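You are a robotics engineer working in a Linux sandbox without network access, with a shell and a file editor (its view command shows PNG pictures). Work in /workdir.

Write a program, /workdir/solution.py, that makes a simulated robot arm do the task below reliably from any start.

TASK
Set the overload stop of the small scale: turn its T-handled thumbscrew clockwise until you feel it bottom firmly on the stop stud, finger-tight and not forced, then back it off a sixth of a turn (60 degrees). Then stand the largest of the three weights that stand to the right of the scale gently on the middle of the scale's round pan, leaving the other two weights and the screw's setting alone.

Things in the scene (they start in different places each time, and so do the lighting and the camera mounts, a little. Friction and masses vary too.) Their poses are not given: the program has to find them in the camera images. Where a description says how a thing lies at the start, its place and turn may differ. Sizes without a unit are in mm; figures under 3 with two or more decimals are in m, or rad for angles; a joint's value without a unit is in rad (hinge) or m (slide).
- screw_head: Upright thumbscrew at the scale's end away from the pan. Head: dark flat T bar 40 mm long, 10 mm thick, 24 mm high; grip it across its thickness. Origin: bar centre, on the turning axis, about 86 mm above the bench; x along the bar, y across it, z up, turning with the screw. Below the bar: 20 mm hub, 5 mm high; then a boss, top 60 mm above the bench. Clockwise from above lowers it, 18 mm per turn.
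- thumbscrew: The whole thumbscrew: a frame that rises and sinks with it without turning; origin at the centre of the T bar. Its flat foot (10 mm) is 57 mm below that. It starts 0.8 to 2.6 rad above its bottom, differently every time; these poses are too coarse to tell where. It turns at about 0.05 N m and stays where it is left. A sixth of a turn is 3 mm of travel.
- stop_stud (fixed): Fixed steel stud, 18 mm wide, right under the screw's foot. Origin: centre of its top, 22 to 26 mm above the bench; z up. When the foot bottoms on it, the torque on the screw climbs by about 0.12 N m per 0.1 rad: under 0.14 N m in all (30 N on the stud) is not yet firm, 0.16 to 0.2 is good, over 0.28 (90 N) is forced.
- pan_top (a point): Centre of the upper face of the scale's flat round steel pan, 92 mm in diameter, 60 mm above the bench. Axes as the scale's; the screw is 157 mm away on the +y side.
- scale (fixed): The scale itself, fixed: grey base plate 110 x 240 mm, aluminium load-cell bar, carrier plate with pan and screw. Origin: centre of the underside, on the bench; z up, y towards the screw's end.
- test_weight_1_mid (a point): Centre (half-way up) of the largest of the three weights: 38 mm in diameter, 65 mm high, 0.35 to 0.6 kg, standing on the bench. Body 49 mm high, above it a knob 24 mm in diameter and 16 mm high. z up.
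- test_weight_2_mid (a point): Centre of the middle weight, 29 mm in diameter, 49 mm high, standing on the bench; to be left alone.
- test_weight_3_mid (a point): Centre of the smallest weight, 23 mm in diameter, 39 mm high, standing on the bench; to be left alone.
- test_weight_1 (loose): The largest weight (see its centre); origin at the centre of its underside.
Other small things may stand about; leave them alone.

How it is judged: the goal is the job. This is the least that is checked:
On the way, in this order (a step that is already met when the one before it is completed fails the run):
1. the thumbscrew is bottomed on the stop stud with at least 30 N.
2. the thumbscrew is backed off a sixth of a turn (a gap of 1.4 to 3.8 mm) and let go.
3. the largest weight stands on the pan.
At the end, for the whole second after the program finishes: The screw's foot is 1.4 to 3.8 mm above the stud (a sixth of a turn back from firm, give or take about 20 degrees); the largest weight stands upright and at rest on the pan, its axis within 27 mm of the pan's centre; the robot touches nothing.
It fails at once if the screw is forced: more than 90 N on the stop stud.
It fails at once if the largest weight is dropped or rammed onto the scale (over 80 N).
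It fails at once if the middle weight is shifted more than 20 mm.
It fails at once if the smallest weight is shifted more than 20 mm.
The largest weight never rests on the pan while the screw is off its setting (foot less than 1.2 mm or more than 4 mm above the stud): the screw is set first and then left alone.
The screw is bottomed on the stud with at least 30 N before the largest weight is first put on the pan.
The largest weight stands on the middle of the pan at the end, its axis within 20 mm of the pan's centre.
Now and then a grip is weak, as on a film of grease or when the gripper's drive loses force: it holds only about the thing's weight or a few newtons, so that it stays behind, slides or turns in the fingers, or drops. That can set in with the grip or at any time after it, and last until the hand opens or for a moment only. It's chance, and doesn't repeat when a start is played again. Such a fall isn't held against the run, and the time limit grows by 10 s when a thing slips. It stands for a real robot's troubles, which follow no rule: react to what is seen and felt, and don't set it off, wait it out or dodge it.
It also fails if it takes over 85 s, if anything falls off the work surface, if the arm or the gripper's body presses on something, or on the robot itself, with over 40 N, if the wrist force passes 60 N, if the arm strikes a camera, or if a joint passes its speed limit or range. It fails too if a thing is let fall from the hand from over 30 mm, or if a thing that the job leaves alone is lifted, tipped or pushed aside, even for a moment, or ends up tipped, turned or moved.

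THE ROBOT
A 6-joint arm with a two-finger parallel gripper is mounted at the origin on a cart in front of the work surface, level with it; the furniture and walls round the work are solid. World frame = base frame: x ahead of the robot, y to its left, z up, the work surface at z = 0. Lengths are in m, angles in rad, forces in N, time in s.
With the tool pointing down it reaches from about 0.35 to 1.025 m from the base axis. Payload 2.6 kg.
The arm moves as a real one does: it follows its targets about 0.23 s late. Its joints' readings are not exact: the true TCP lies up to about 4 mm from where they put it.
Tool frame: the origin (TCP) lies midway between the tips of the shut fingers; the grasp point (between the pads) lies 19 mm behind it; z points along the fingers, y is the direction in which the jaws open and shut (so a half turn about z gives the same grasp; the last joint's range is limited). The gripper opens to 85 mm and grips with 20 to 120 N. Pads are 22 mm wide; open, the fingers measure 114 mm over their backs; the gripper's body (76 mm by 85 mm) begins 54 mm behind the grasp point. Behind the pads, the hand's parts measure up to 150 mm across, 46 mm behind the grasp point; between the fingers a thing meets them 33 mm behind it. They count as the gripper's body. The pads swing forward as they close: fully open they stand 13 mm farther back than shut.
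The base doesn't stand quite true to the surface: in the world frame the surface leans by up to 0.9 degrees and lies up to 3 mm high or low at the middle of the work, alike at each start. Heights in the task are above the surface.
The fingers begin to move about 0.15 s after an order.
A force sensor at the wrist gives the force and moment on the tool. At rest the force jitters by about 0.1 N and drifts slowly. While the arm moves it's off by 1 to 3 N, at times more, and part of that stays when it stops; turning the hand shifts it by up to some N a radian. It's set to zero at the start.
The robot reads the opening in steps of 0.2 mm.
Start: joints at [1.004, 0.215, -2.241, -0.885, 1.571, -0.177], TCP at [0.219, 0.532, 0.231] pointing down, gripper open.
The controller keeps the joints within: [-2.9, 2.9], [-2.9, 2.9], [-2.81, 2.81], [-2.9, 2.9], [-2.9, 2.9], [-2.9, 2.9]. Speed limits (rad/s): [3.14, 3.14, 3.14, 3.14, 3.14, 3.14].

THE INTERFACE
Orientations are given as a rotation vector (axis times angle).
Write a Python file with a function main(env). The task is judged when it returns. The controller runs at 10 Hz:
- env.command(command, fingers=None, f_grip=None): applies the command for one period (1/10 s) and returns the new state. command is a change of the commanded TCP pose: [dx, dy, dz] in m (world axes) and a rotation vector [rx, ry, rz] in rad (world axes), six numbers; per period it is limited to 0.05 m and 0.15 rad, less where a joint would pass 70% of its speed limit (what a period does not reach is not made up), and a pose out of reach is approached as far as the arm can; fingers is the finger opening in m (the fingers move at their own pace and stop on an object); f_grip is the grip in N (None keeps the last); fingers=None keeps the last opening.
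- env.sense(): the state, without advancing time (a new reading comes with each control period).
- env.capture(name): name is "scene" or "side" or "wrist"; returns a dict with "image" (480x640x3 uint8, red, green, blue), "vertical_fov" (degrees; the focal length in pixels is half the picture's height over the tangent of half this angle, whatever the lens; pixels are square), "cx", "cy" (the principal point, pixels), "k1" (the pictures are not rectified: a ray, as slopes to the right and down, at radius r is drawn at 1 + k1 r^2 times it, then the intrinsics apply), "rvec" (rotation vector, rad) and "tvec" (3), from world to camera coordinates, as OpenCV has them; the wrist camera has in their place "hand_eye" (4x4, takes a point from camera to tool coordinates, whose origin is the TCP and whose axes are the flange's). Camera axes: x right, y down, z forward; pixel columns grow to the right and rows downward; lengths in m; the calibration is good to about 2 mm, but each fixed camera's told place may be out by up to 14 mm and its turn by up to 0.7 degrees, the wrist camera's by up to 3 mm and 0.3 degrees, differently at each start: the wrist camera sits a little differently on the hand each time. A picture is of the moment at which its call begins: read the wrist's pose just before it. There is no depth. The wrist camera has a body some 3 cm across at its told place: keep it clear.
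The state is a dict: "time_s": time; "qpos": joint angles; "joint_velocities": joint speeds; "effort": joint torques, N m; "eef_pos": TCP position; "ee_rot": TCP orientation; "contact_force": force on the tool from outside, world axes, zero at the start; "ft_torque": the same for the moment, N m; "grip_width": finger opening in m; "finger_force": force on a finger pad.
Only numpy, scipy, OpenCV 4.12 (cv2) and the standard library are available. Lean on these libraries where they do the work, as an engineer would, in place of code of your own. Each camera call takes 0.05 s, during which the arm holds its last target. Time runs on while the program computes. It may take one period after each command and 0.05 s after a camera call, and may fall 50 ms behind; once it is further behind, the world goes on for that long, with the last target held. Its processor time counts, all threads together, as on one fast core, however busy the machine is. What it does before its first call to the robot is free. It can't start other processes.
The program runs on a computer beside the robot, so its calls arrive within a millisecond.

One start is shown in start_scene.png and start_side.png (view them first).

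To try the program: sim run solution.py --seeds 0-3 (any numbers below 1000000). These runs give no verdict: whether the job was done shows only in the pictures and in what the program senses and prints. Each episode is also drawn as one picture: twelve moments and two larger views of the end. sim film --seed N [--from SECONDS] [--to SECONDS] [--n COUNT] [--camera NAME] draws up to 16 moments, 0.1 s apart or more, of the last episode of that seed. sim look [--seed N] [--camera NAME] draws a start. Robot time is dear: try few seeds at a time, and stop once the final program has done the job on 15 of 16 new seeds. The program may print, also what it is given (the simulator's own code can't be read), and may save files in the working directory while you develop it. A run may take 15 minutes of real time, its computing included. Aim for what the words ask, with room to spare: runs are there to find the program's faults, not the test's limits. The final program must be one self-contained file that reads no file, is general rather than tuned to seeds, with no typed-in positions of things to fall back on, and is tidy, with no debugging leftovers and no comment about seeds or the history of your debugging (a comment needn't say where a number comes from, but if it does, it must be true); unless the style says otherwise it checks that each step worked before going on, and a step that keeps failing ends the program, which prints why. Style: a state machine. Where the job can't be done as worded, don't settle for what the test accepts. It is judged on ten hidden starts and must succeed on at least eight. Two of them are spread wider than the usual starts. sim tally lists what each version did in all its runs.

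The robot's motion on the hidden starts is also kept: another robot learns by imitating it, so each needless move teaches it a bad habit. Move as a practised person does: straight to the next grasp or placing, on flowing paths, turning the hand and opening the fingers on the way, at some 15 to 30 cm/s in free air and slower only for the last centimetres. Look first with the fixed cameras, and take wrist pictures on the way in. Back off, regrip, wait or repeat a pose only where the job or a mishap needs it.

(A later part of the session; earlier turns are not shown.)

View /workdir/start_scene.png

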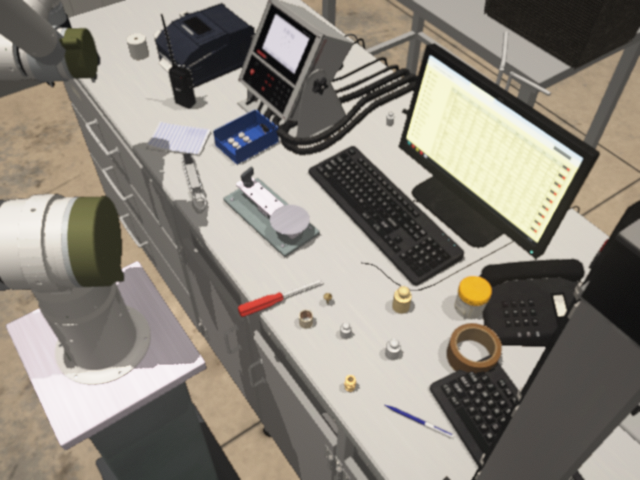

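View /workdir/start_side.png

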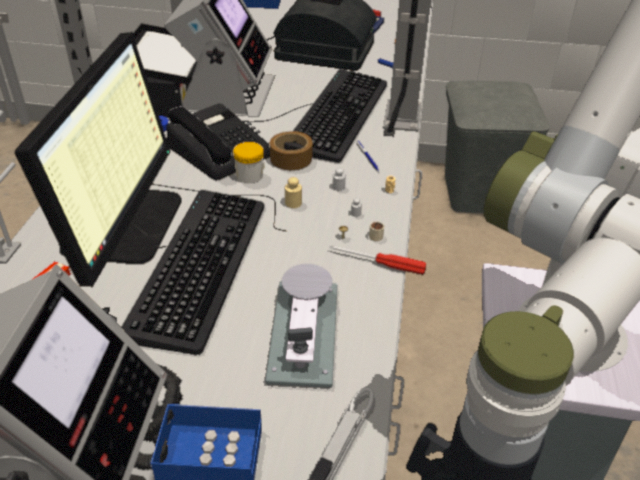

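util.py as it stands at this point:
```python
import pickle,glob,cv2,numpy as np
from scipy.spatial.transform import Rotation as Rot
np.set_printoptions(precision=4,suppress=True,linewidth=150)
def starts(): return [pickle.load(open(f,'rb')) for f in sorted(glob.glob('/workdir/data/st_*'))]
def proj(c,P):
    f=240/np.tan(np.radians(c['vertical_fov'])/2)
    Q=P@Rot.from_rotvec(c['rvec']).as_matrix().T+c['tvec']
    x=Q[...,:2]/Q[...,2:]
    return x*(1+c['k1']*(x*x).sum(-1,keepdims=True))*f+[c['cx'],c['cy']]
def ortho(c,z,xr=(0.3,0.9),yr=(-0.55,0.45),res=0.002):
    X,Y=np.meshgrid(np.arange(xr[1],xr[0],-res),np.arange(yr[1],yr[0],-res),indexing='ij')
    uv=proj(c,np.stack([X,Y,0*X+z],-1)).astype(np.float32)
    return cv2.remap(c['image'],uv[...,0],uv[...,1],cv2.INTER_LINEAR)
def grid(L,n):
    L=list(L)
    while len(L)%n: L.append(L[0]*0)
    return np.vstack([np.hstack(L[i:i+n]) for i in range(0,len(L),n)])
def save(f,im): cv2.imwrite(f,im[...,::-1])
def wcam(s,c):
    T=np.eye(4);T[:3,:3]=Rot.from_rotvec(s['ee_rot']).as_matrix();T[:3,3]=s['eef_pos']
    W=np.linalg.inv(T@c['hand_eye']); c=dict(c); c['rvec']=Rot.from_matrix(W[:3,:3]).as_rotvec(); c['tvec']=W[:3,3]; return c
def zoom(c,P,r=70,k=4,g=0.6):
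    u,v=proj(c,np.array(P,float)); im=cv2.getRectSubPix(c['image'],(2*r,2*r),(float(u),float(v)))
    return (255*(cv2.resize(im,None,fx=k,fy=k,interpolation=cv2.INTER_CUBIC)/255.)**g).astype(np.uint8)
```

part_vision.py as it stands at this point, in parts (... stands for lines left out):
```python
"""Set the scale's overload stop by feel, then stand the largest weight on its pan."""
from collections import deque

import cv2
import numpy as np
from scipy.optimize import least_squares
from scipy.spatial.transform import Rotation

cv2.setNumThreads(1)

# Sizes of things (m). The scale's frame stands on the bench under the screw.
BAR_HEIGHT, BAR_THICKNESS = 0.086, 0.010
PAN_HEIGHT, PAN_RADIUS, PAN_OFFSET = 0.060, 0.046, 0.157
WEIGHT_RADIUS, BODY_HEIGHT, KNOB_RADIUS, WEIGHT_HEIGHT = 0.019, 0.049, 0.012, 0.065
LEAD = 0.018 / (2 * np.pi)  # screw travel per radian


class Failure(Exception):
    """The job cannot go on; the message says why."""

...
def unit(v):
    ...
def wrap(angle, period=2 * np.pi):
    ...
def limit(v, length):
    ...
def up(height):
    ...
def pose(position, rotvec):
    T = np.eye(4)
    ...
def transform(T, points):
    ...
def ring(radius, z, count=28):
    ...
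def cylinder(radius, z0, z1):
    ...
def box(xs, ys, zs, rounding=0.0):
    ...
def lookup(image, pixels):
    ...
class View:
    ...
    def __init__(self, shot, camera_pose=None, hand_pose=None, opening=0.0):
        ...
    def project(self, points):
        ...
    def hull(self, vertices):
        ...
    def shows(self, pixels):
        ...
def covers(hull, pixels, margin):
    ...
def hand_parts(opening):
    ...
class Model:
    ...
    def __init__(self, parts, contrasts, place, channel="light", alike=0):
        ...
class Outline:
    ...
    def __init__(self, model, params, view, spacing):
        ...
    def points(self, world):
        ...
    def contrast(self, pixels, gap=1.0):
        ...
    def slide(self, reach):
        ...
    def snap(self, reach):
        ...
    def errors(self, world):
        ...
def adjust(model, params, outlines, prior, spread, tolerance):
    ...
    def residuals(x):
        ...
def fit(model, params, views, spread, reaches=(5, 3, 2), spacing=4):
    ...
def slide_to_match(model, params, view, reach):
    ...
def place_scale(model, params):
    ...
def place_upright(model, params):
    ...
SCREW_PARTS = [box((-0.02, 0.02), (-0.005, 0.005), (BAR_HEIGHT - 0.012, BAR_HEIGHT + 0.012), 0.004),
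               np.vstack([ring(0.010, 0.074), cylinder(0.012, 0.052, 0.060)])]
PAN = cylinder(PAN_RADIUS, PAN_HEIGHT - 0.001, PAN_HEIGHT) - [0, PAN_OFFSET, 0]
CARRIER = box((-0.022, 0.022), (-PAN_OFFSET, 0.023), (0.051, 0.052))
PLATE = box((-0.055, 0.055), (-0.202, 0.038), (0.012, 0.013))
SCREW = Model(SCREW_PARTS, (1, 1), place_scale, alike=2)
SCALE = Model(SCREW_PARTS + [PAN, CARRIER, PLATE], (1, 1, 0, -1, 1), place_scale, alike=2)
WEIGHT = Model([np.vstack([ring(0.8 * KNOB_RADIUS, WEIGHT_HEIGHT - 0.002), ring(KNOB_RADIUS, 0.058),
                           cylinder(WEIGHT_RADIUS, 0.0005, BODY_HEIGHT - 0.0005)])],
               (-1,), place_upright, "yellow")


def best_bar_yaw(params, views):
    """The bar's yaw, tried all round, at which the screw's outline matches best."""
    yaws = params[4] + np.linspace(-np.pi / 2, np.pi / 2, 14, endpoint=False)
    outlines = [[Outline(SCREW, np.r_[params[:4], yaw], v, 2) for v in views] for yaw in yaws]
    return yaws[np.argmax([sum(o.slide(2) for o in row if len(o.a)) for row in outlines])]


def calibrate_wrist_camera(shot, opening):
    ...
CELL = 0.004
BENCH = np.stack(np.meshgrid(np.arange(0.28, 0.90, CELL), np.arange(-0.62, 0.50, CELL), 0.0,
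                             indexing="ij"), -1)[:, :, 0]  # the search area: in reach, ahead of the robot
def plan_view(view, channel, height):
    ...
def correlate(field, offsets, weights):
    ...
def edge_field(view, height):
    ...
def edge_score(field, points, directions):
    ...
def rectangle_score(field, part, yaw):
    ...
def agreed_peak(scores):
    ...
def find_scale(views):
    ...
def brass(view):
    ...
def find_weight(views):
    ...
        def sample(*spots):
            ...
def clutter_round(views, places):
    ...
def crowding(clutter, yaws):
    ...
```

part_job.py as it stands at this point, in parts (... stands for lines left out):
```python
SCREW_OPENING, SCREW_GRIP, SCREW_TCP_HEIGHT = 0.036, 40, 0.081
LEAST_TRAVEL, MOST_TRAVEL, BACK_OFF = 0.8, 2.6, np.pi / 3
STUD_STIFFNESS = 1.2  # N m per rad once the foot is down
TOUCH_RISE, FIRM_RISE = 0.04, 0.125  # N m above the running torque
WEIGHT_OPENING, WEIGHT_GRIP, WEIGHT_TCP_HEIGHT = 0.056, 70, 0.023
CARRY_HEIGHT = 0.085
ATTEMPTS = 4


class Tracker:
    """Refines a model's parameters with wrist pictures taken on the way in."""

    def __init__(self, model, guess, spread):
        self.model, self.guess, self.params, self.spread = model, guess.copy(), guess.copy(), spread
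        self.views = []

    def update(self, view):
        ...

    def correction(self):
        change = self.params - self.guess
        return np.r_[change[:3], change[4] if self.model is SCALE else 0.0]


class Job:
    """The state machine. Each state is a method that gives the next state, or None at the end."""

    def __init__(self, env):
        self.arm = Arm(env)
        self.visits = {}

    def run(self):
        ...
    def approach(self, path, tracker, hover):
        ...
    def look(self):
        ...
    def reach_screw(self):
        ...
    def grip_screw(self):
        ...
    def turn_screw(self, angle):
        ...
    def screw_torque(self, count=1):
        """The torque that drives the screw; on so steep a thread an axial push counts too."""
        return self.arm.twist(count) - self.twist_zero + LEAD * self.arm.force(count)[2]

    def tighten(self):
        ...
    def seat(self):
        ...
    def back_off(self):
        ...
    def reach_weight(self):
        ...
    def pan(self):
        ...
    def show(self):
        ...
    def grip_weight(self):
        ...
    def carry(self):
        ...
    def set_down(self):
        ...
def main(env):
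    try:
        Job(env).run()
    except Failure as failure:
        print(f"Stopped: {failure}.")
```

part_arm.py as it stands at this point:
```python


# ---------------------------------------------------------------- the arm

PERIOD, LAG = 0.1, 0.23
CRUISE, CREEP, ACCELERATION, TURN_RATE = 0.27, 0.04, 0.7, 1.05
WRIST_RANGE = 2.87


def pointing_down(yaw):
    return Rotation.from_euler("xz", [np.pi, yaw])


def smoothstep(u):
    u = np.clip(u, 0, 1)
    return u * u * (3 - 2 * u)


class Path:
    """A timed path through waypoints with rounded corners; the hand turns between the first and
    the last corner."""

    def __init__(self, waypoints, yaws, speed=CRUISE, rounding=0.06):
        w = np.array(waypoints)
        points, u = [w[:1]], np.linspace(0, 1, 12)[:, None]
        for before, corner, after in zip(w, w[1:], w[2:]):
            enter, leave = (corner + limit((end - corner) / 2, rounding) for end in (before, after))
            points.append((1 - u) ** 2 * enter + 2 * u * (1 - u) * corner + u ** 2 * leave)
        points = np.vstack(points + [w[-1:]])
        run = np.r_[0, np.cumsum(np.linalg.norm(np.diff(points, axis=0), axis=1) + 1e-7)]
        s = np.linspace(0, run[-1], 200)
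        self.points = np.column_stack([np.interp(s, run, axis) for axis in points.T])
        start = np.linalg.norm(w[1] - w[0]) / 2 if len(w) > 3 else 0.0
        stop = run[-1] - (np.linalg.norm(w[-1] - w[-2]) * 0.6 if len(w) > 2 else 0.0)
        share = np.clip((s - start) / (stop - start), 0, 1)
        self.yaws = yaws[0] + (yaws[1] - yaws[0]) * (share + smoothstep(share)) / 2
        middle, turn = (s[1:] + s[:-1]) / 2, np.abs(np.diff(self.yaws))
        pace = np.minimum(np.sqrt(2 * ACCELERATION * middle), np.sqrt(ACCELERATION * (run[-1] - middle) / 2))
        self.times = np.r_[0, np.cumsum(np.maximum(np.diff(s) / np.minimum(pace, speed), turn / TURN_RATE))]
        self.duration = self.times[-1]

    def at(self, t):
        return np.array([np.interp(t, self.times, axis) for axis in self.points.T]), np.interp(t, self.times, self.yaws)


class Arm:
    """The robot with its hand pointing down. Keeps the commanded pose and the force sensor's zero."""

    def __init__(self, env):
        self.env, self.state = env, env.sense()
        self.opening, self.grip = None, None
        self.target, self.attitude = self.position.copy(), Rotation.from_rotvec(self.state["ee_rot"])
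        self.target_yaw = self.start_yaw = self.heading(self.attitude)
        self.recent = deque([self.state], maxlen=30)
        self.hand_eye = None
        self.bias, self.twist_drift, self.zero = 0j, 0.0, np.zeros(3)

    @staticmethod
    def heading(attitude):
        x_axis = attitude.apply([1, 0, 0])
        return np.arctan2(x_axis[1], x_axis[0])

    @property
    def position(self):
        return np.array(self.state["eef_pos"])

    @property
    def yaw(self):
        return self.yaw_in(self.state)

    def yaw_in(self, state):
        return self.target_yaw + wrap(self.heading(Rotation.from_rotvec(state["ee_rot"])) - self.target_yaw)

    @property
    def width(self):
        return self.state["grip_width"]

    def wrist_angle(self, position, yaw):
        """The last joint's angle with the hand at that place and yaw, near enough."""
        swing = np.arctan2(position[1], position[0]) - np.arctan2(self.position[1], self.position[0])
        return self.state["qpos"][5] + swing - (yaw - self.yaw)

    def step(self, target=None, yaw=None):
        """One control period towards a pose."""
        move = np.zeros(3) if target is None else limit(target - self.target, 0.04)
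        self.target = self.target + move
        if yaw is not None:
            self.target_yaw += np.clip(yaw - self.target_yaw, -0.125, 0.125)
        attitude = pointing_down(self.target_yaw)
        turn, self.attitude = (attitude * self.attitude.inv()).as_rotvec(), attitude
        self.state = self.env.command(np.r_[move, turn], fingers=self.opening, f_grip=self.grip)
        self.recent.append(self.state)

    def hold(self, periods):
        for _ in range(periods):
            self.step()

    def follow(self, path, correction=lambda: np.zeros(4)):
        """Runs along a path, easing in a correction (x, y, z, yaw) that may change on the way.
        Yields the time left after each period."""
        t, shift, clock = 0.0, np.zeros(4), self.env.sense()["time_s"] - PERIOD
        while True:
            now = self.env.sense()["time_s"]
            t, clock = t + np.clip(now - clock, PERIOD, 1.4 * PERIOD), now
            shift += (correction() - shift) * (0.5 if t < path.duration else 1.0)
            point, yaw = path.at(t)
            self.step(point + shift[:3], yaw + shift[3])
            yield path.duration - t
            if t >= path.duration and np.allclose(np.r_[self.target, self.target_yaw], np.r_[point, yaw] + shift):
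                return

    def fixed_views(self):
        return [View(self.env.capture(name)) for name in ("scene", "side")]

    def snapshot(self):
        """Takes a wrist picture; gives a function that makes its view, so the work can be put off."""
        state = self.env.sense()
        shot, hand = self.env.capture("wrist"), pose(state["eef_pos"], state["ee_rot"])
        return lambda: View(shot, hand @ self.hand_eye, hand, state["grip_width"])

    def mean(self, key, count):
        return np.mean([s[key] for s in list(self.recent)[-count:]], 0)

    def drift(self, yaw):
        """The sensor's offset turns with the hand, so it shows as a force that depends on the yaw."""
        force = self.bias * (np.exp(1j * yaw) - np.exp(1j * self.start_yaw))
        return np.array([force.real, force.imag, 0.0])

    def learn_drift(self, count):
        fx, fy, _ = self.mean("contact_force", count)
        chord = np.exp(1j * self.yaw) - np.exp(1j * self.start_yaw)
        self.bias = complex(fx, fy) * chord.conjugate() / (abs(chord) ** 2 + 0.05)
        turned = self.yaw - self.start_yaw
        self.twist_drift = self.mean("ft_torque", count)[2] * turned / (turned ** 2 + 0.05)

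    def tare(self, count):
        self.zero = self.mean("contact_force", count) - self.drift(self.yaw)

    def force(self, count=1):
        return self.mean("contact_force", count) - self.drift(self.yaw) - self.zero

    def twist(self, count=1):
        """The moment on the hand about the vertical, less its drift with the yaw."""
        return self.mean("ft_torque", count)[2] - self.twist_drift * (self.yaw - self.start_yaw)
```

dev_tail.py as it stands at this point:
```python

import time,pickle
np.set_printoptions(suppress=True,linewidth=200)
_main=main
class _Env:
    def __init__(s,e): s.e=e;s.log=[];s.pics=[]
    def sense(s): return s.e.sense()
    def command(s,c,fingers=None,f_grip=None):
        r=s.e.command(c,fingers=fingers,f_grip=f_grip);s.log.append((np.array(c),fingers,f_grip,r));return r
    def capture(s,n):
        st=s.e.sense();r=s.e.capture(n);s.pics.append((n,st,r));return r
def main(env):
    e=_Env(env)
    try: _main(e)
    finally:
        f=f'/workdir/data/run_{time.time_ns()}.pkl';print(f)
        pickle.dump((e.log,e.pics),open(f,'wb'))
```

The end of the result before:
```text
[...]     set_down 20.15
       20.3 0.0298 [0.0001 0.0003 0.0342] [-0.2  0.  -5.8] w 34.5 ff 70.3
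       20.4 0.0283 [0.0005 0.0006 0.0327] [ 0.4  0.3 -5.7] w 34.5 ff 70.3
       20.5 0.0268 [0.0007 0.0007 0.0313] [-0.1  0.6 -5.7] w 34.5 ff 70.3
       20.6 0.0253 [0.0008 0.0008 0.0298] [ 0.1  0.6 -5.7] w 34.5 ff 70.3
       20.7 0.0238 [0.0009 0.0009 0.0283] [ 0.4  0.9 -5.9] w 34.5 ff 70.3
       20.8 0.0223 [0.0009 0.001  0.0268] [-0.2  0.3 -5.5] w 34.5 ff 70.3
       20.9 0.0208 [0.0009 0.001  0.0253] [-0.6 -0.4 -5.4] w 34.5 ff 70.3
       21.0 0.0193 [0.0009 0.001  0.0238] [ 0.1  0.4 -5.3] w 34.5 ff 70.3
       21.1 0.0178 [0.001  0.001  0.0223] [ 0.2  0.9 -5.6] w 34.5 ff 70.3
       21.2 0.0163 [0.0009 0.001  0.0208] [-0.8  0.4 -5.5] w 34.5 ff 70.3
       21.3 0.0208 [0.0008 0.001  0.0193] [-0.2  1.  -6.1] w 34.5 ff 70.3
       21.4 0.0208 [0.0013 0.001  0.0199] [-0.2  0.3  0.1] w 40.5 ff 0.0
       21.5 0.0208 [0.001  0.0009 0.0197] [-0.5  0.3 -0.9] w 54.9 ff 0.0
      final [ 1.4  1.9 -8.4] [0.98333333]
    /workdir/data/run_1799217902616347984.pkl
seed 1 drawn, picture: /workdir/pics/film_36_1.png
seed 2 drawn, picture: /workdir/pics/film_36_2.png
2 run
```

```bash
cd /workdir; cat > stair.py <<'E'

def seat(self):
    arm=self.arm
    import builtins
    pr=builtins.print
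    def hold(d):
        builtins.print=lambda *a,**k:None
        self.turn_screw(d)
        for _ in range(9): self.turn_screw(0)
        builtins.print=pr
        T=self.screw_torque(6)-self.running
        pr('STAIR cmd %.3f a %.4f T %.3f eff %.3f'%(self.grip_yaw-arm.target_yaw,self.grip_yaw-arm.yaw,T,arm.mean('effort',6)[5]),arm.force(6).round(1))
        return T
    hold(arm.target_yaw-arm.yaw-0.12)
    for i in range(16):
        if hold(0.02)>0.14: break
    for i in range(8): hold(-0.02)
    return None
Job.seat=seat
E
cat part_vision.py part_arm.py part_job.py stair.py dev_tail.py > dev.py; sim run dev.py --seeds 1 | grep -E "STAIR|ran"
cat > t3.py <<'E'
from util import *; from part_vision import *
fs=sorted(glob.glob('data/run_*'));ims=[]
for f,w in zip(fs[1:3],([.4375,-.2945,0],[.469,-.326,0])):
  log,pics=pickle.load(open(f,'rb'))
  he=calibrate_wrist_camera(pics[2][2],pics[2][1]['grip_width'])
  P=[x for x in pics[3:] if x[1]['eef_pos'][1]<-.1 and x[1]['grip_width']>.05]
  Q=[x for x in pics[3:] if .03<x[1]['grip_width']<.0352 and x[1]['finger_force']>5]
  for n,s,c in P+Q[2:3]:
    H=pose(s['eef_pos'],s['ee_rot']);v=View(c,H@he,H,s['grip_width'])
    w0=np.array(w) if s['finger_force']<5 else s['eef_pos']-up(.017)
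    p,q=fit(WEIGHT,w0,[v],(.01,.01,.003));print(p,q)
    im=(255*(c['image']/255)**.6).astype(np.uint8);im=cv2.resize(im,None,fx=2,fy=2)
    for u in Outline(WEIGHT,p,v,4).pixels: cv2.circle(im,tuple(map(int,u*2+1)),1,(255,0,0),-1)
    ims.append(cv2.getRectSubPix(im,(320,400),tuple(v.project(p+up(.03))*2)))
save('m.png',grid(ims,6))
E
python3 t3.py
```

View /workdir/m.png

```text
seed 1: ran (23.07 s, 0.28 s of it while the program computed)
    STAIR cmd 1.260 a 1.2613 T -0.138 eff -1.106 [-4.8 -7.3  6.7]
    STAIR cmd 1.280 a 1.2750 T -0.016 eff 1.128 [-2.8 -6.3  5.9]
    STAIR cmd 1.300 a 1.2946 T 0.028 eff 1.174 [-2.  -5.8  5.2]
    STAIR cmd 1.320 a 1.3143 T 0.066 eff 1.220 [-1.6 -5.4  4.7]
    STAIR cmd 1.340 a 1.3390 T 0.102 eff 1.282 [ 3.6 -5.  -6.8]
    STAIR cmd 1.360 a 1.3584 T 0.147 eff 1.320 [ 3.2 -5.  -6.9]
    STAIR cmd 1.340 a 1.3444 T -0.063 eff -1.016 [ 3.4 -4.6 -7. ]
    STAIR cmd 1.320 a 1.3242 T -0.110 eff -1.049 [ 3.4 -4.8 -6.9]
    STAIR cmd 1.300 a 1.3045 T -0.136 eff -1.075 [ 2.9 -4.1 -6.1]
    STAIR cmd 1.280 a 1.2802 T -0.138 eff -1.095 [ 2.5 -3.6 -5.3]
    STAIR cmd 1.260 a 1.2595 T -0.142 eff -1.098 [ 1.1 -4.  -4.8]
    STAIR cmd 1.240 a 1.2396 T -0.141 eff -1.111 [-2.5 -3.8  1.2]
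    STAIR cmd 1.220 a 1.2195 T -0.138 eff -1.115 [-5.5 -3.4  3.6]
    STAIR cmd 1.200 a 1.1993 T -0.131 eff -1.114 [-5.4 -3.3  4.4]
[ 0.4379 -0.2954 -0.0037] [0.7818]
[ 0.4363 -0.2952 -0.0081] [1.]
[ 0.4352 -0.2942 -0.0089] [1.]
[ 0.4349 -0.2937 -0.0067] [0.9355]
[ 0.4354 -0.2939 -0.0034] [0.6667]
[ 0.4439 -0.2804  0.0836] [0.9091]
[ 0.4693 -0.3276 -0.0092] [1.]
[ 0.4687 -0.3262 -0.0072] [1.]
[ 0.4681 -0.3244 -0.0103] [1.]
[ 0.468  -0.3232 -0.0085] [1.]
[ 0.468  -0.3235 -0.0047] [0.7067]
[ 0.473  -0.309   0.0832] [0.9273]
```

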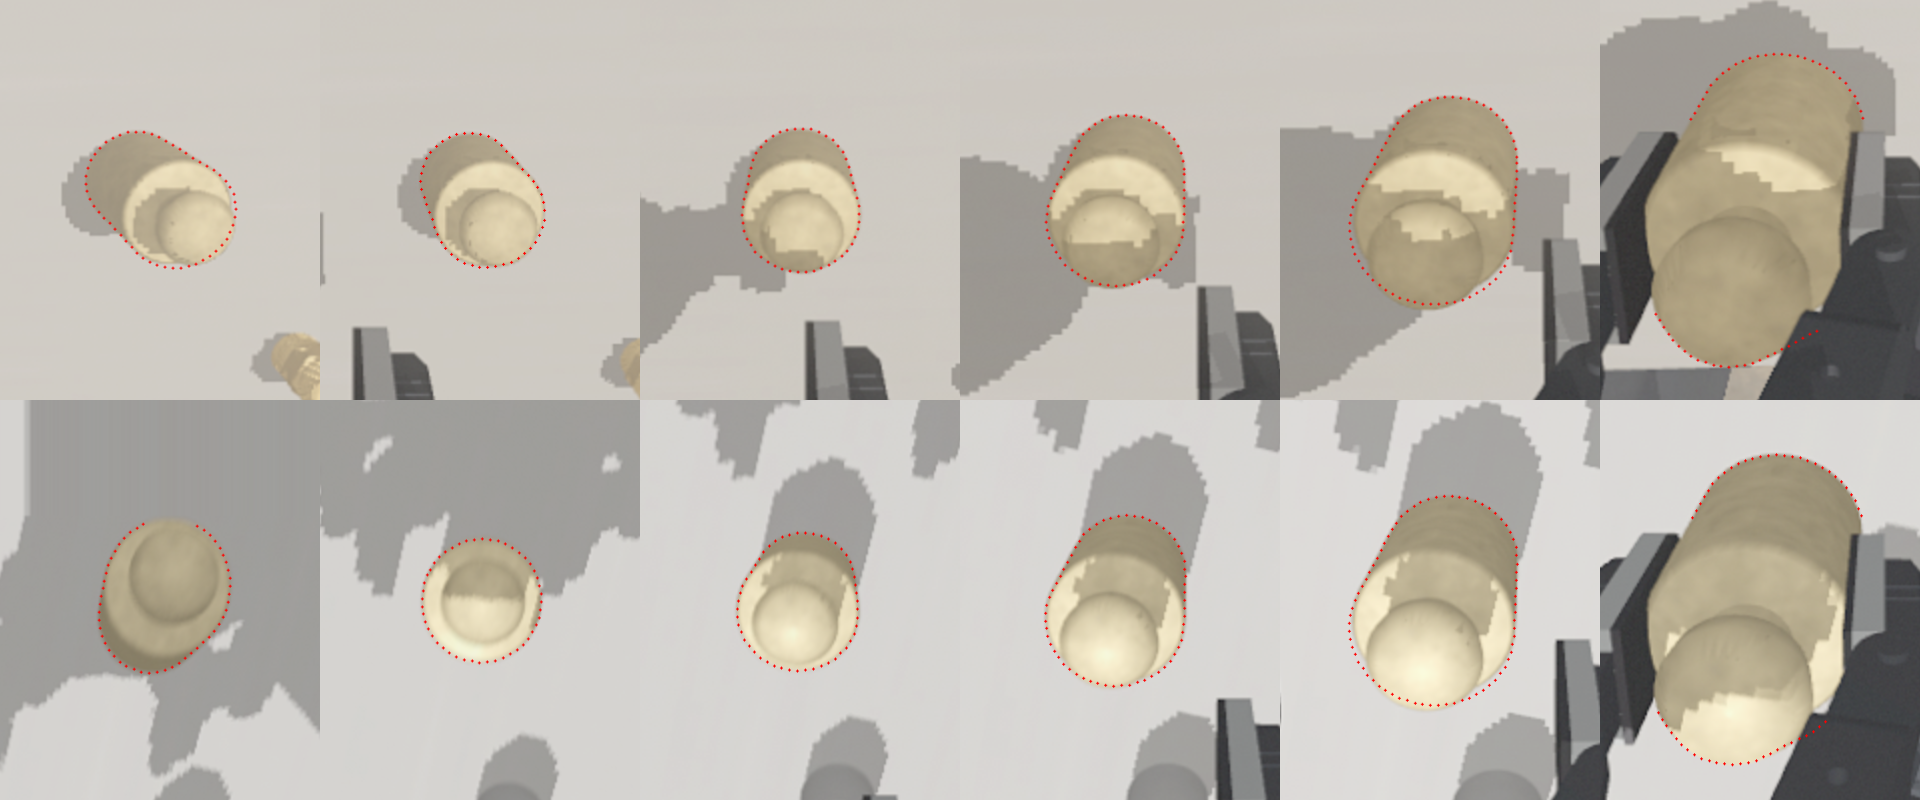

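```bash
cd /workdir; cat > t4.py <<'E'
from util import *; from part_vision import *
fs=sorted(glob.glob('data/run_*'))
names='rb ztop zbot rk zk1 rk2 zk2'.split()
d0=np.array([.019,.048,.001,.012,.058,.009,.063])
def verts(d): return [np.vstack([ring(d[3],d[4]),ring(d[5],d[6])]),cylinder(d[0],d[2],d[1])]
def place(m,p): return np.vstack(verts(p[3:]))+p[:3]
M=Model(verts(d0),(-1,-1),place,'yellow',2)
for f,w in zip(fs[1:3],([.436,-.2945,0],[.469,-.325,0])):
  log,pics=pickle.load(open(f,'rb'))
  he=calibrate_wrist_camera(pics[2][2],pics[2][1]['grip_width'])
  V=[]
  for n,s,c in [x for x in pics[3:] if x[1]['eef_pos'][1]<-.1 and x[1]['grip_width']>.05]:
    H=pose(s['eef_pos'],s['ee_rot']);V.append(View(c,H@he,H,s['grip_width']))
  p=np.r_[w,d0]
  for i in range(3): p,q=fit(M,p,V,[.01,.01,.005,.002,.001,.0001,.001,.002,.001,.002],spacing=2)
  print(p*1000,q)
for f in fs[1:3]:
  log,pics=pickle.load(open(f,'rb'))
  print()
  for c,fi,fg,s in log:
    if 4.3<s['time_s']<8.4 or (f==fs[2] and 10<s['time_s']<11.5): print('%.1f %.3f %.3f'%(s['time_s'],s['ft_torque'][2],s['effort'][5]),end=' | ')
E
python3 t4.py
```

```text
[ 437.4991 -294.375     1.3773   18.7346   43.2793    1.0079   12.3097   59.9637    9.1477   63.1851] [1. 1.]
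[ 468.1399 -326.0838    2.1526   18.6566   42.0245    1.0114   12.1105   59.1079    9.9509   62.5537] [1. 1.]

4.4 0.031 1.393 | 4.5 0.027 1.467 | 4.6 0.042 1.448 | 4.7 0.026 1.448 | 4.8 0.050 1.433 | 4.9 0.043 1.419 | 5.0 0.017 1.400 | 5.1 0.033 1.351 | 5.2 0.007 1.232 | 5.3 0.014 1.159 | 5.4 -0.004 1.188 | 5.5 -0.022 1.219 | 5.6 -0.020 1.218 | 5.7 -0.023 1.247 | 5.8 -0.024 1.243 | 5.9 -0.021 1.229 | 6.0 -0.036 1.232 | 6.1 -0.018 1.254 | 6.2 -0.031 1.240 | 6.3 -0.038 1.266 | 6.4 -0.032 1.263 | 6.5 -0.022 1.239 | 6.6 -0.042 1.242 | 6.7 -0.051 1.246 | 6.8 -0.050 1.228 | 6.9 -0.040 1.245 | 7.0 -0.028 1.236 | 7.1 -0.064 1.244 | 7.2 -0.051 1.257 | 7.3 -0.054 1.230 | 7.4 -0.043 1.242 | 7.5 -0.068 1.236 | 7.6 -0.062 1.252 | 7.7 -0.023 1.298 | 7.8 0.042 1.349 | 7.9 0.082 1.003 | 8.0 0.099 1.079 | 8.1 0.091 0.062 | 8.2 0.085 -0.854 | 8.3 0.058 -0.840 | 
4.4 0.046 1.530 | 4.5 0.048 1.499 | 4.6 0.041 1.441 | 4.7 0.039 1.423 | 4.8 0.040 1.405 | 4.9 0.043 1.417 | 5.0 0.048 1.393 | 5.1 0.047 1.333 | 5.2 0.017 1.229 | 5.3 0.030 1.147 | 5.4 0.014 1.169 | 5.5 0.022 1.214 | 5.6 0.011 1.222 | 5.7 0.027 1.218 | 5.8 0.016 1.239 | 5.9 0.011 1.235 | 6.0 0.022 1.249 | 6.1 0.022 1.241 | 6.2 0.046 1.254 | 6.3 0.031 1.235 | 6.4 0.038 1.245 | 6.5 0.027 1.256 | 6.6 0.027 1.229 | 6.7 0.051 1.222 | 6.8 0.040 1.249 | 6.9 0.023 1.259 | 7.0 0.038 1.244 | 7.1 0.039 1.237 | 7.2 0.034 1.246 | 7.3 0.037 1.257 | 7.4 0.025 1.229 | 7.5 0.033 1.225 | 7.6 0.040 1.225 | 7.7 0.046 1.231 | 7.8 0.038 1.237 | 7.9 0.041 1.265 | 8.0 0.052 1.254 | 8.1 0.056 1.236 | 8.2 0.044 1.226 | 8.3 0.042 1.246 | 10.1 0.075 1.233 | 10.2 0.082 1.215 | 10.3 0.067 1.231 | 10.4 0.073 1.227 | 10.5 0.092 1.237 | 10.6 0.070 1.228 | 10.7 0.063 1.254 | 10.8 0.070 1.250 | 10.9 0.102 1.258 | 11.0 0.149 1.166 | 11.1 0.204 1.199 | 11.2 0.199 1.256 | 11.3 0.208 1.262 | 11.4 0.229 1.272 |
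```

```bash
cd /workdir; python3 - <<'E'
s=open('part_vision.py').read()
a=s.index("WEIGHT = Model(");b=s.index("def best_bar_yaw")
s=s[:a]+'''WEIGHT = Model([cylinder(0.0187, 0.001, 0.043), np.vstack([ring(0.0122, 0.0595), ring(0.0095, 0.063)])],
               (-1, -1), place_upright, "yellow", alike=2)  # body and knob, inside their bevels


'''+s[b:]
s=s.replace("WEIGHT_RADIUS, BODY_HEIGHT, KNOB_RADIUS, WEIGHT_HEIGHT = 0.019, 0.049, 0.012, 0.065","WEIGHT_RADIUS, WEIGHT_HEIGHT = 0.019, 0.065")
open('part_vision.py','w').write(s)
E
cat > part_job.py <<'E'


# ---------------------------------------------------------------- the job

SCREW_OPENING, SCREW_GRIP, SCREW_TCP_HEIGHT = 0.036, 40, 0.081
LEAST_TRAVEL, MOST_TRAVEL, BACK_OFF = 0.8, 2.6, np.pi / 3
FREE_TORQUE, STUD_STIFFNESS = 0.07, 1.9  # N m and N m/rad, as the wrist sensor feels them
TOUCH_RISE, FIRM_RISE = 0.04, 0.135  # N m above the torque of running free
WEIGHT_OPENING, WEIGHT_GRIP, WEIGHT_TCP_HEIGHT = 0.056, 70, 0.023
CARRY_HEIGHT, TRAVEL_HEIGHT = 0.085, 0.145  # of the weight's foot; of the empty hand
ATTEMPTS = 5


class Tracker:
    """Refines a model's parameters with wrist pictures taken on the way in."""

    def __init__(self, model, guess, spread):
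        self.model, self.guess, self.params, self.spread = model, guess.copy(), guess.copy(), spread
        self.views = []

    def update(self, view):
        params = self.params
        if not self.views:
            params = slide_to_match(self.model, params, view, 44)
            if self.model is SCALE:
                params[4] = best_bar_yaw(params, [view])
        params, support = fit(self.model, params, self.views[-3:] + [view], self.spread)
        print('  fit',params.round(4),support.round(2))#D
        if support[0] > 0.55:
            self.params = params
            self.views.append(view)

    def correction(self):
        change = self.params - self.guess
        return np.r_[change[:3], change[4] if self.model is SCALE else 0.0]


class Job:
    """The state machine. Each state is a method that gives the next state, or None at the end."""

    def __init__(self, env):
        self.arm = Arm(env)
        self.scale = self.weight = self.clutter = None
        self.origin = self.firm = None  # the hand's yaw at the screw's starting angle; the angle when firm

    def run(self):
        state, visits = self.look, Counter()
        while state:
            print(state.__name__,round(self.arm.state['time_s'],2))#D
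            visits[state] += 1
            if visits[state] > ATTEMPTS:
                raise Failure(f"the step '{state.__name__}' keeps failing")
            state = state()

    def approach(self, path, tracker, hover):
        """Follows a path to a grasp, steering by wrist pictures. Stops above it if they show nothing."""
        arm, goal, picture = self.arm, path.points[-1], None
        for time_left in arm.follow(path, tracker.correction):
            if picture:
                tracker.update(picture())
                picture = None
            elif time_left > 0.3 and np.linalg.norm((arm.position - goal)[:2]) < 0.15:
                picture = arm.snapshot()
            if not tracker.views and time_left < 1.0 and arm.target[2] < goal[2] + hover:
                return False
        return True

    def let_go_and_rise(self, opening):
        arm = self.arm
        arm.opening = opening
        arm.hold(2)
        arm.move([np.r_[arm.target[:2], self.scale[2] + TRAVEL_HEIGHT + 0.03]])
        arm.hold(2)

    @property
    def pan(self):
        return transform(pose(self.scale[:3], up(self.scale[3])), np.array([0, -PAN_OFFSET, PAN_HEIGHT]))

    def look(self):
        """Finds the scale and the largest weight with the fixed cameras."""
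        arm = self.arm
        views = arm.fixed_views()
        if arm.hand_eye is None:
            arm.hand_eye = calibrate_wrist_camera(arm.env.capture("wrist"), arm.width)
        self.scale_seen, self.weight_seen = find_scale(views), find_weight(views)
        if self.scale_seen is None or self.weight_seen is None:
            return self.look
        self.clutter = clutter_round(views, self.weight_seen)
        self.scale = self.scale_seen.mean(0)
        return self.reach_screw

    # -- the screw

    @property
    def turned(self):
        """How far the screw in the hand stands clockwise of its start."""
        return self.origin - self.arm.yaw

    def bar_held(self):
        return abs(self.arm.width - BAR_THICKNESS + 0.001) < 0.0016 and self.arm.squeeze > SCREW_GRIP / 2

    def roomy_yaw(self, place, bar_yaw):
        """Of the grasps half a turn apart, the one that leaves the wrist room to turn both ways."""
        yaws = bar_yaw + np.pi * np.arange(-3, 4)
        angles = self.arm.wrist_angle(place, yaws)
        return yaws[np.argmax(np.where(angles < 0.38, angles, -np.inf))]

    def reach_screw(self):
        arm = self.arm
        grasp = self.scale[:3] + up(SCREW_TCP_HEIGHT)
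        arm.opening = SCREW_OPENING
        path = Path([arm.target, grasp + up(0.10), grasp], (arm.target_yaw, self.roomy_yaw(grasp, self.scale[4])))
        tracker = Tracker(SCALE, self.scale, (0.01, 0.01, 0.005, 0.1, 0.3))
        if not self.approach(path, tracker, 0.06):
            self.let_go_and_rise(SCREW_OPENING)
            return self.look
        self.scale, self.origin = tracker.params, arm.target_yaw
        arm.hold(2)
        return self.grip_screw

    def grip_screw(self):
        arm = self.arm
        arm.opening, arm.grip = 0.0, SCREW_GRIP
        arm.hold(2)
        arm.learn_drift(3)
        arm.tare(3)
        before = arm.position
        arm.close_fingers()
        print('  bias',np.round(arm.bias,2),'shift',((arm.position-before)*1e3).round(1),((before-arm.target)*1e3).round(1),arm.width,arm.squeeze)#D
        if abs(arm.width - BAR_THICKNESS) > 0.005 and arm.squeeze > SCREW_GRIP / 2 or arm.width < 0.005:
            self.let_go_and_rise(SCREW_OPENING)
            return self.reach_screw
        if not self.bar_held():
            return self.regrip_screw
        arm.step(arm.target + (arm.position - before) * [1, 1, 0])  # the bar has centred the hand
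        return self.tighten if self.firm is None else self.back_off

    def regrip_screw(self):
        """Takes the bar afresh, after a weak grip or with the wrist at the end of its range."""
        arm = self.arm
        behind = np.arctan(max(arm.width - BAR_THICKNESS, 0) / 0.022)  # the bar has pried the pads apart
        bar_yaw = arm.yaw + (behind if self.firm is None else -behind)
        room = WRIST_RANGE + arm.state["qpos"][5] * (-1 if self.firm is None else 1)
        flip = 0.0 if room > (0.4 if self.firm is None else BACK_OFF) else np.pi * np.sign(arm.state["qpos"][5])
        arm.opening = 0.056 if flip else SCREW_OPENING
        for _ in range(3):
            arm.step(yaw=bar_yaw)
        arm.turn_to(bar_yaw + flip)
        arm.opening = SCREW_OPENING
        arm.hold(3)
        self.origin += flip
        return self.grip_screw

    def turn_screw(self, angle):
        """One period of turning clockwise, along the thread and yielding to large forces."""
        arm = self.arm
        force = arm.force()
        give = limit(1e-5 * (force - limit(force, 6.0)), 0.0003)
        arm.step(arm.target - up(angle * LEAD) + give, arm.target_yaw - angle)

    def screw_torque(self, count=1):
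        """The torque that drives the screw; on so steep a thread an axial push counts too."""
        return self.arm.twist(count) + LEAD * self.arm.force(count)[2]

    def tighten(self):
        """Turns clockwise until the torque rises above that of running free."""
        arm, start, samples = self.arm, self.turned, []
        while True:
            sure_travel = LEAST_TRAVEL - 0.05 - (self.origin - arm.target_yaw)
            self.turn_screw(np.clip(0.25 * sure_travel, 0.029, 0.06))
            if not self.bar_held():
                return self.regrip_screw
            angle, torque = self.turned, self.screw_torque()
            self.running = running_torque(samples, angle)
            if angle > start + 0.01:
                samples.append((angle, torque))
            if torque - self.running > (TOUCH_RISE if angle > LEAST_TRAVEL / 2 else 2 * TOUCH_RISE):
                print('  touch at %.3f T %.3f run %.3f q6 %.2f'%(angle,torque,self.running,arm.state['qpos'][5]),arm.force().round())#D
                return self.seat
            if angle > MOST_TRAVEL + 0.8:
                raise Failure("the screw turns on without bottoming")
            if arm.state["qpos"][5] > WRIST_RANGE - 0.12:
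                return self.regrip_screw

    def seat(self):
        """Nudges the screw on until it is finger-tight."""
        arm = self.arm
        rise = self.screw_torque() - self.running
        for _ in range(6):
            nudge = min(FIRM_RISE - rise, 0.1) / STUD_STIFFNESS
            for angle in (arm.target_yaw - arm.yaw + nudge, 0, 0, 0, 0):
                self.turn_screw(angle)
                if not self.bar_held():
                    return self.regrip_screw
            rise = self.screw_torque(3) - self.running
            print('  rise %.3f at %.3f'%(rise,self.turned))#D
            if rise > FIRM_RISE - 0.015:
                self.firm = self.turned
                return self.back_off
            if rise < TOUCH_RISE:
                return self.tighten
        raise Failure("the screw does not come firm")

    def back_off(self):
        arm = self.arm
        start, goal = arm.target_yaw, self.origin - self.firm + BACK_OFF
        if arm.wrist_angle(arm.position, goal) < -WRIST_RANGE:
            return self.regrip_screw
        steps = max(3, int(13 * abs(goal - start)) + 1)
        for u in np.arange(1, steps + 9) / steps:
            self.turn_screw(arm.target_yaw - (start + smoothstep(u) * (goal - start)))
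            if not self.bar_held():
                return self.regrip_screw
            if u > 1 and abs(arm.yaw - goal) < 0.03:
                break
        else:
            return self.back_off
        arm.opening = SCREW_OPENING
        arm.hold(2)
        print('  backed',np.degrees(self.firm-self.turned))#D
        self.weight = self.weight_seen.mean(0) + self.scale[:3] - self.scale_seen.mean(0)[:3]
        return self.reach_weight

    # -- the weight

    def reach_weight(self):
        arm = self.arm
        grasp = self.weight + up(WEIGHT_TCP_HEIGHT)
        yaws = arm.target_yaw + np.radians(np.arange(-180, 181, 5))
        strain = np.maximum(*(np.abs(arm.wrist_angle(place, yaws)) for place in (grasp, self.pan)))
        yaw = yaws[np.argmin(crowding(self.clutter, yaws) + 5 * np.abs(yaws - arm.target_yaw) + 1e3 * (strain > 2.7))]
        print('  weight',self.weight.round(4),'turn',np.degrees(yaw-arm.target_yaw).round())#D
        height = self.scale[2] + TRAVEL_HEIGHT
        path = Path([arm.target, np.r_[arm.target[:2], height], np.r_[grasp[:2], height], grasp], (arm.target_yaw, yaw))
        arm.opening = WEIGHT_OPENING
        tracker = Tracker(WEIGHT, self.weight, (0.01, 0.01, 0.002))
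        if not self.approach(path, tracker, 0.07):
            return self.search_weight
        self.weight = tracker.params
        arm.hold(1)
        return self.grip_weight

    def show(self):#D
        arm=self.arm;s=arm.state#D
        LOG.append('   %.1f %s %s %s w %.1f ff %.1f h %.1f'%(s['time_s'],(arm.target-self.pan)[2].round(4),(arm.position-self.pan).round(4),arm.force().round(1),s['grip_width']*1000,s['finger_force'],self.hang[2]*1000))#D

    def grip_weight(self):
        arm = self.arm
        arm.opening, arm.grip = 0.0, WEIGHT_GRIP
        arm.hold(2)
        arm.tare(2)
        arm.close_fingers()
        print('  w',arm.width,arm.squeeze)#D
        if abs(arm.width - 2 * WEIGHT_RADIUS) > 0.006:
            return self.search_weight
        if arm.squeeze < WEIGHT_GRIP / 2:
            arm.opening = WEIGHT_OPENING
            arm.hold(4)
            return self.grip_weight
        self.hang = (self.weight - arm.position) * [0, 0, 1]  # from the TCP to the weight's foot
        return self.carry

    def watch_weight(self, hand, view):
        """Measures how far the weight hangs below the hand."""
        foot, support = fit(WEIGHT, hand + self.hang, [view], (0.001, 0.001, 0.01), (12, 5, 2))
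        LOG.append('  hang %s %s'%(((foot-hand)*1e3).round(1),support.round(2)))#D
        return foot - hand, support

    def carry(self):
        arm = self.arm
        height = self.scale[2] + CARRY_HEIGHT - self.hang[2]
        above = self.pan - self.hang + up(0.004)
        path = Path([arm.target, np.r_[arm.target[:2], height], np.r_[above[:2], height], above],
                    (arm.target_yaw,) * 2, speed=0.22, rounding=0.035)
        pic=None
        for k,_ in enumerate(arm.follow(path)):
            self.show()
            if pic: self.watch_weight(pic[0],pic[1]());pic=None
            if k%3==0: pic=arm.position,arm.snapshot()
        return self.set_down

    def set_down(self):
        arm = self.arm
        while arm.target[2] > self.pan[2] - self.hang[2] - 0.014:
            arm.step(arm.target - up(0.0015))
            self.show()
            if arm.force()[2] > 2:
                break
        print('  contact at %.1f'%((arm.position+self.hang-self.pan)[2]*1e3),arm.force().round(1))#D
        arm.opening = WEIGHT_OPENING
        arm.step(np.r_[arm.target[:2], arm.position[2]])
        self.show()
        for _ in range(2):
            arm.hold(1);self.show()
        arm.move([arm.target + up(0.08)])
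        arm.hold(2)
        p,q=fit(WEIGHT,self.pan,[arm.snapshot()()],(.01,.01,.003),(12,5,2));print('  final',((p-self.pan)*1e3).round(1),q)
        return None

    def search_weight(self):
        raise Failure('lost')


def running_torque(samples, angle):
    """The torque to expect at this angle if the screw still runs free; the sensor drifts as it turns."""
    recent = np.array([(a - angle, t) for a, t in samples if 0.08 < angle - a < 0.55])
    if len(recent) < 3:
        return FREE_TORQUE
    a, t = recent.T
    slope = (a - a.mean()) @ t / (len(a) * a.var() + 0.05)
    return t.mean() - slope * a.mean()


def main(env):
    try:
        Job(env).run()
    except Failure as failure:
        print(f"Stopped: {failure}.")
LOG=[]#D
E
python3 - <<'E'
s=open('/workdir/part_arm.py').read()
def rep(a,b):
    global s
    assert a in s,a
    s=s.replace(a,b)
rep("self.bias, self.twist_drift, self.zero = 0j, 0.0, np.zeros(3)","self.bias, self.force_zero, self.twist_zero = 0j, np.zeros(3), 0.0")
s=s[:s.index("        turned = self.yaw - self.start_yaw")]+'''
    def tare(self, count):
        self.force_zero = self.mean("contact_force", count) - self.drift(self.yaw)
        self.twist_zero = self.mean("ft_torque", count + 1)[2]

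    def force(self, count=1):
        return self.mean("contact_force", count) - self.drift(self.yaw) - self.force_zero

    def twist(self, count=1):
        """The moment on the hand about the vertical."""
        return self.mean("ft_torque", count)[2] - self.twist_zero
'''
rep('''    def wrist_angle(''','''    @property
    def squeeze(self):
        return self.state["finger_force"]

    def wrist_angle(''')
rep('''    def follow(''','''    def close_fingers(self):
        """Waits for fingers that have been told to close to squeeze something or stop."""
        for _ in range(8):
            width = self.width
            self.step()
            if self.squeeze > 0.9 * self.grip or abs(self.width - width) < 0.0005:
                return

    def turn_to(self, yaw):
        start, steps = self.target_yaw, int(1.5 * abs(yaw - self.target_yaw) / 0.12) + 1
        for u in np.arange(1, steps + 1) / steps:
            self.step(yaw=start + smoothstep(u) * (yaw - start))

    def move(self, waypoints):
        for _ in self.follow(Path([self.target] + waypoints, (self.target_yaw,) * 2)):
            pass

    def follow(''')
open('/workdir/part_arm.py','w').write(s)
E
sed -i 's/from collections import deque/from collections import Counter, deque/' part_vision.py
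sed -i "s/pickle.dump((e.log,e.pics),open(f,'wb'))/pickle.dump((e.log,e.pics),open(f,'wb'));open(f[:-3]+'txt','w').write('\\\\n'.join(LOG))/" dev_tail.py
cat part_vision.py part_arm.py part_job.py dev_tail.py > dev.py; sim run dev.py --seeds 3-8
```

```text
seed 3: ran (21.18 s, 0.28 s of it while the program computed)
  peaks (forces smoothed over 0.04 s; joint_speed as a share of its limit): {'wrist_N': 17.0, 'joint_speed': 0.34}
  printed:
    look 0.0
    reach_screw 0.0
      fit [ 0.5098  0.2119  0.0017  0.0653 -0.032 ] [1.   1.   0.85 0.78 0.81]
      fit [ 0.5096  0.2116  0.0016  0.065  -0.0288] [0.96 1.   0.54 0.96 0.96]
      fit [ 0.5094  0.2112  0.0014  0.0651 -0.0133] [0.86 0.78 0.53 0.99 0.98]
      fit [ 0.5094  0.2109  0.0015  0.0649 -0.002 ] [0.73 0.71 0.43 0.9  0.86]
      fit [0.5094 0.2105 0.0018 0.0642 0.0057] [0.87 0.65 0.44 0.73 0.83]
    grip_screw 3.58
      bias (1.47-0.81j) shift [ 0.2 -2.  -0.1] [0.8 1.2 1.7] 0.008892 44.1677463054657
    tighten 4.08
      touch at 1.694 T 0.163 run 0.080 q6 1.89 [-9. -4.  4.]
    seat 9.08
      rise 0.120 at 1.722
    back_off 9.58
      backed 59.73606735353597
    reach_weight 11.38
      weight [ 0.5697 -0.2398  0.0018] turn 20.0
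      fit [ 0.5703 -0.2357  0.0033] [1.  0.4]
      fit [ 0.5699 -0.2362  0.0027] [1. 0.]
      fit [ 0.5695 -0.2366  0.002 ] [0.98 0.  ]
      fit [ 0.5691 -0.2369  0.0017] [0.98 0.2 ]
      fit [ 0.5687 -0.2371  0.002 ] [1. 1.]
    grip_weight 14.63
      w 0.0342 72.05453824368306
    carry 15.03
    set_down 17.58
      contact at 1.4 [-1.1 -0.4 10.1]
      final [2.8 0.7 2.5] [1.  0.6]
    /workdir/data/run_1799218100279596995.pkl
seed 4: ran (19.04 s, 0.29 s of it while the program computed)
  peaks (forces smoothed over 0.04 s; joint_speed as a share of its limit): {'wrist_N': 25.37, 'joint_speed': 0.51}
  printed:
    look 0.0
    reach_screw 0.0
      fit [ 0.4759  0.1478  0.018  -0.2392 -0.4049] [0.38 0.56 0.   0.89 0.89]
      fit [ 0.4782  0.1401  0.0056 -0.2357 -0.3896] [1.   0.93 0.2  0.78 0.98]
      fit [ 0.4783  0.1386  0.0043 -0.236  -0.3896] [1.   0.93 0.71 0.82 0.98]
      fit [ 0.4784  0.1379  0.0034 -0.2359 -0.395 ] [1.   0.88 0.8  0.8  0.95]
      fit [ 0.4783  0.1375  0.0029 -0.2358 -0.3938] [1.   0.89 0.98 0.69 0.99]
    grip_screw 3.69
      bias (-3.64+2j) shift [-0.6 -1.7 -0.3] [1.  1.  1.9] 0.008721000000000001 45.45149624347687
    tighten 4.19
      touch at 1.178 T 0.147 run 0.100 q6 -1.50 [ 6.  2. -1.]
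    seat 7.39
      rise 0.138 at 1.223
    back_off 7.89
      backed 59.35554928045599
    reach_weight 9.69
      weight [ 0.4782 -0.2415  0.0029] turn -35.0
      fit [ 0.4791 -0.2406  0.0041] [1. 1.]
      fit [ 0.4788 -0.2411  0.0039] [1. 1.]
      fit [ 0.4785 -0.2416  0.0034] [1.  0.8]
      fit [ 0.4782 -0.2417  0.0033] [1. 1.]
      fit [ 0.4779 -0.2419  0.0029] [1. 1.]
    grip_weight 12.74
      w 0.033516000000000004 70.25625156238675
    carry 13.14
    set_down 15.49
      contact at 1.0 [-2.5  0.5  9.5]
      final [2.9 0.2 1. ] [1.  0.6]
    /workdir/data/run_1799218101288924509.pkl
seed 5: ran (24.23 s, 0.28 s of it while the program computed)
  peaks (forces smoothed over 0.04 s; joint_speed as a share of its limit): {'wrist_N': 17.03, 'joint_speed': 0.34}
  printed:
    look 0.0
    reach_screw 0.0
      fit [ 0.5312  0.15    0.0023 -0.1084  0.0738] [1.   1.   0.69 0.92 0.79]
      fit [ 0.5308  0.1498  0.0026 -0.1084  0.0802] [0.97 0.92 0.52 0.85 0.99]
      fit [ 0.5306  0.1495  0.0026 -0.108   0.0978] [0.67 0.78 0.42 0.77 0.98]
      fit [ 0.5304  0.1489  0.0026 -0.1081  0.1096] [0.62 0.55 0.31 0.39 0.99]
      fit [ 0.53    0.1481  0.0024 -0.1074  0.0893] [0.9  0.8  0.47 0.42 0.96]
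    grip_screw 3.78
      bias (2.83+1.85j) shift [ 0.1 -1.4 -0. ] [0.9 1.2 1.7] 0.008892 44.17366147041321
    tighten 4.28
      touch at 2.046 T 0.005 run -0.126 q6 2.04 [-10.  -4.   5.]
    seat 10.48
      rise -0.026 at 2.056
    tighten 10.98
      touch at 2.129 T 0.178 run 0.070 q6 2.12 [-8. -3.  4.]
    seat 11.48
      rise 0.034 at 2.149
    tighten 11.98
      touch at 2.153 T 0.190 run 0.070 q6 2.15 [-6. -3.  3.]
    seat 12.18
      rise 0.097 at 2.166
      rise 0.175 at 2.181
    back_off 13.18
      backed 59.43964432975233
    reach_weight 14.98
      weight [ 0.5079 -0.207   0.0024] turn -5.0
      fit [ 0.5068 -0.209   0.0037] [1. 0.]
      fit [ 0.5063 -0.2095  0.0022] [0.96 0.  ]
      fit [ 0.5057 -0.2096  0.0019] [0.78 0.  ]
      fit [ 0.5051 -0.2096  0.0015] [0.92 0.4 ]
      fit [ 0.5044 -0.2096  0.0015] [1. 1.]
    grip_weight 17.93
      w 0.033516000000000004 70.61475647147745
    carry 18.33
    set_down 20.53
      contact at -0.1 [-2.2  0.3 10.7]
      final [3.7 0.4 0.1] [1.  0.5]
    /workdir/data/run_1799218105176837712.pkl
seed 6: ran (20.48 s, 0.28 s of it while the program computed)
  peaks (forces smoothed over 0.04 s; joint_speed as a share of its limit): {'wrist_N': 20.45, 'joint_speed': 0.34}
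  printed:
    look 0.0
    reach_screw 0.0
      fit [ 0.4892  0.2122  0.0028 -0.0596 -0.1316] [1.   1.   0.81 0.95 0.96]
      fit [ 0.489   0.2114  0.0022 -0.0598 -0.1251] [1.   1.   0.65 0.86 0.98]
      fit [ 0.4888  0.2108  0.0017 -0.0596 -0.1145] [0.9  0.78 0.46 0.74 0.99]
      fit [ 0.4886  0.2105  0.0017 -0.0594 -0.0991] [0.95 0.71 0.46 0.66 0.99]
      fit [ 0.4883  0.21    0.0016 -0.0587 -0.1049] [1.   0.75 0.45 0.84 0.97]
    grip_screw 3.48
      bias (4.71-0.18j) shift [-0.1 -2.  -0.2] [0.9 1.2 1.8] 0.008892 44.11751568317413
    tighten 3.98
      touch at 1.462 T 0.253 run 0.180 q6 1.78 [-9. -5.  6.]
    seat 8.18
      rise 0.129 at 1.493
    back_off 8.68
      backed 59.74581174102097
    reach_weight 10.48
      weight [ 0.4136 -0.2434  0.0016] turn 0.0
      fit [ 0.4169 -0.2409  0.0028] [1.  0.3]
      fit [ 0.4162 -0.2414  0.0017] [1. 0.]
      fit [ 0.4156 -0.2416  0.0011] [1. 0.]
      fit [ 0.4153 -0.2416  0.0012] [1.  0.8]
      fit [ 0.4149 -0.2416  0.0012] [1. 1.]
    grip_weight 13.83
      w 0.034371 69.72160811768845
    carry 14.23
    set_down 16.93
      contact at 0.9 [-2.1  0.7  9.5]
      final [2.7 1.5 0.7] [1.  0.7]
    /workdir/data/run_1799218101433762645.pkl
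seed 7: ran (23.49 s, 0.29 s of it while the program computed)
  peaks (forces smoothed over 0.04 s; joint_speed as a share of its limit): {'wrist_N': 28.53, 'joint_speed': 0.34}
  printed:
    look 0.0
    reach_screw 0.0
      fit [ 0.5547  0.2314  0.0027 -0.1468 -0.2722] [1.   1.   0.8  0.88 0.99]
      fit [ 0.5545  0.2307  0.0022 -0.1469 -0.2532] [0.96 1.   0.57 0.91 0.99]
      fit [ 0.5543  0.2303  0.0021 -0.1467 -0.2455] [0.77 0.63 0.46 0.8  0.99]
      fit [ 0.5541  0.2299  0.0021 -0.1467 -0.229 ] [0.83 0.57 0.43 0.86 0.95]
      fit [ 0.5539  0.2293  0.0022 -0.1466 -0.245 ] [1.   0.8  0.52 0.89 0.98]
    grip_screw 3.59
      bias (2.06-2.03j) shift [-0.2 -1.6 -0.3] [0.9 1.2 1.8] 0.008892 44.56097960472107
    tighten 4.09
      touch at 2.247 T 0.111 run 0.039 q6 2.72 [-7.  1.  4.]
    seat 10.99
      rise 0.145 at 2.280
    back_off 11.49
      backed 59.4473441885055
    reach_weight 13.29
      weight [ 0.4424 -0.2555  0.0022] turn 0.0
      fit [ 0.4442 -0.2556  0.0025] [1. 0.]
      fit [ 0.4437 -0.2561  0.0003] [1. 0.]
      fit [ 0.4432 -0.256   0.0006] [0.92 0.  ]
      fit [ 0.4428 -0.2559  0.0006] [0.96 0.4 ]
      fit [ 0.4423 -0.256   0.0008] [1. 1.]
    grip_weight 16.74
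      w 0.034713 70.20048220991157
    carry 17.14
    set_down 19.94
      contact at 1.4 [-2.7 -0.2  9.7]
      final [2.7 0.1 0.9] [1.  0.7]
    /workdir/data/run_1799218130609022319.pkl
seed 8: ran (23.27 s, 0.28 s of it while the program computed)
  peaks (forces smoothed over 0.04 s; joint_speed as a share of its limit): {'wrist_N': 14.86, 'joint_speed': 0.34}
  printed:
    look 0.0
    reach_screw 0.0
      fit [0.4654 0.2069 0.0029 0.1902 0.3676] [0.97 1.   0.57 0.93 0.99]
      fit [0.4651 0.2066 0.0029 0.1904 0.3658] [0.91 1.   0.51 0.99 0.97]
      fit [0.4649 0.2064 0.0031 0.1905 0.3653] [0.89 1.   0.44 0.93 0.98]
      fit [0.4648 0.2063 0.003  0.1907 0.3594] [0.95 0.9  0.42 0.69 0.98]
      fit [0.4645 0.2061 0.0028 0.1912 0.3478] [1.   0.85 0.45 0.62 0.98]
    grip_screw 3.48
      bias (-5.92+1.39j) shift [-0.1 -0.1 -0.2] [1.1 0.9 1.9] 0.008892 44.286943674087524
    tighten 3.98
      touch at 1.960 T 0.266 run 0.193 q6 1.83 [-8. -9.  6.]
    seat 9.88
      rise 0.154 at 1.993
    back_off 10.38
      backed 59.49950730595293
    reach_weight 12.18
      weight [ 0.4358 -0.3896  0.0027] turn 0.0
      fit [ 0.4382 -0.3866 -0.    ] [1. 0.]
      fit [ 0.438  -0.3866  0.0006] [1. 0.]
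      fit [ 0.4377 -0.3865  0.0013] [1. 0.]
      fit [ 0.4374 -0.3864  0.0018] [1.  0.8]
      fit [ 0.437  -0.3861  0.0013] [1. 1.]
    grip_weight 16.02
      w 0.0342 70.96856900781859
    carry 16.43
    set_down 19.68
      contact at 0.6 [-1.7 -0.5  6.6]
      final [ 1.5  1.1 -0.1] [1.  0.7]
    /workdir/data/run_1799218136746910585.pkl
seed 3 drawn, picture: /workdir/pics/film_43_3.png
seed 4 drawn, picture: /workdir/pics/film_43_4.png
seed 5 drawn, picture: /workdir/pics/film_43_5.png
seed 6 drawn, picture: /workdir/pics/film_43_6.png
seed 7 drawn, picture: /workdir/pics/film_43_7.png
seed 8 drawn, picture: /workdir/pics/film_43_8.png
6 run
```

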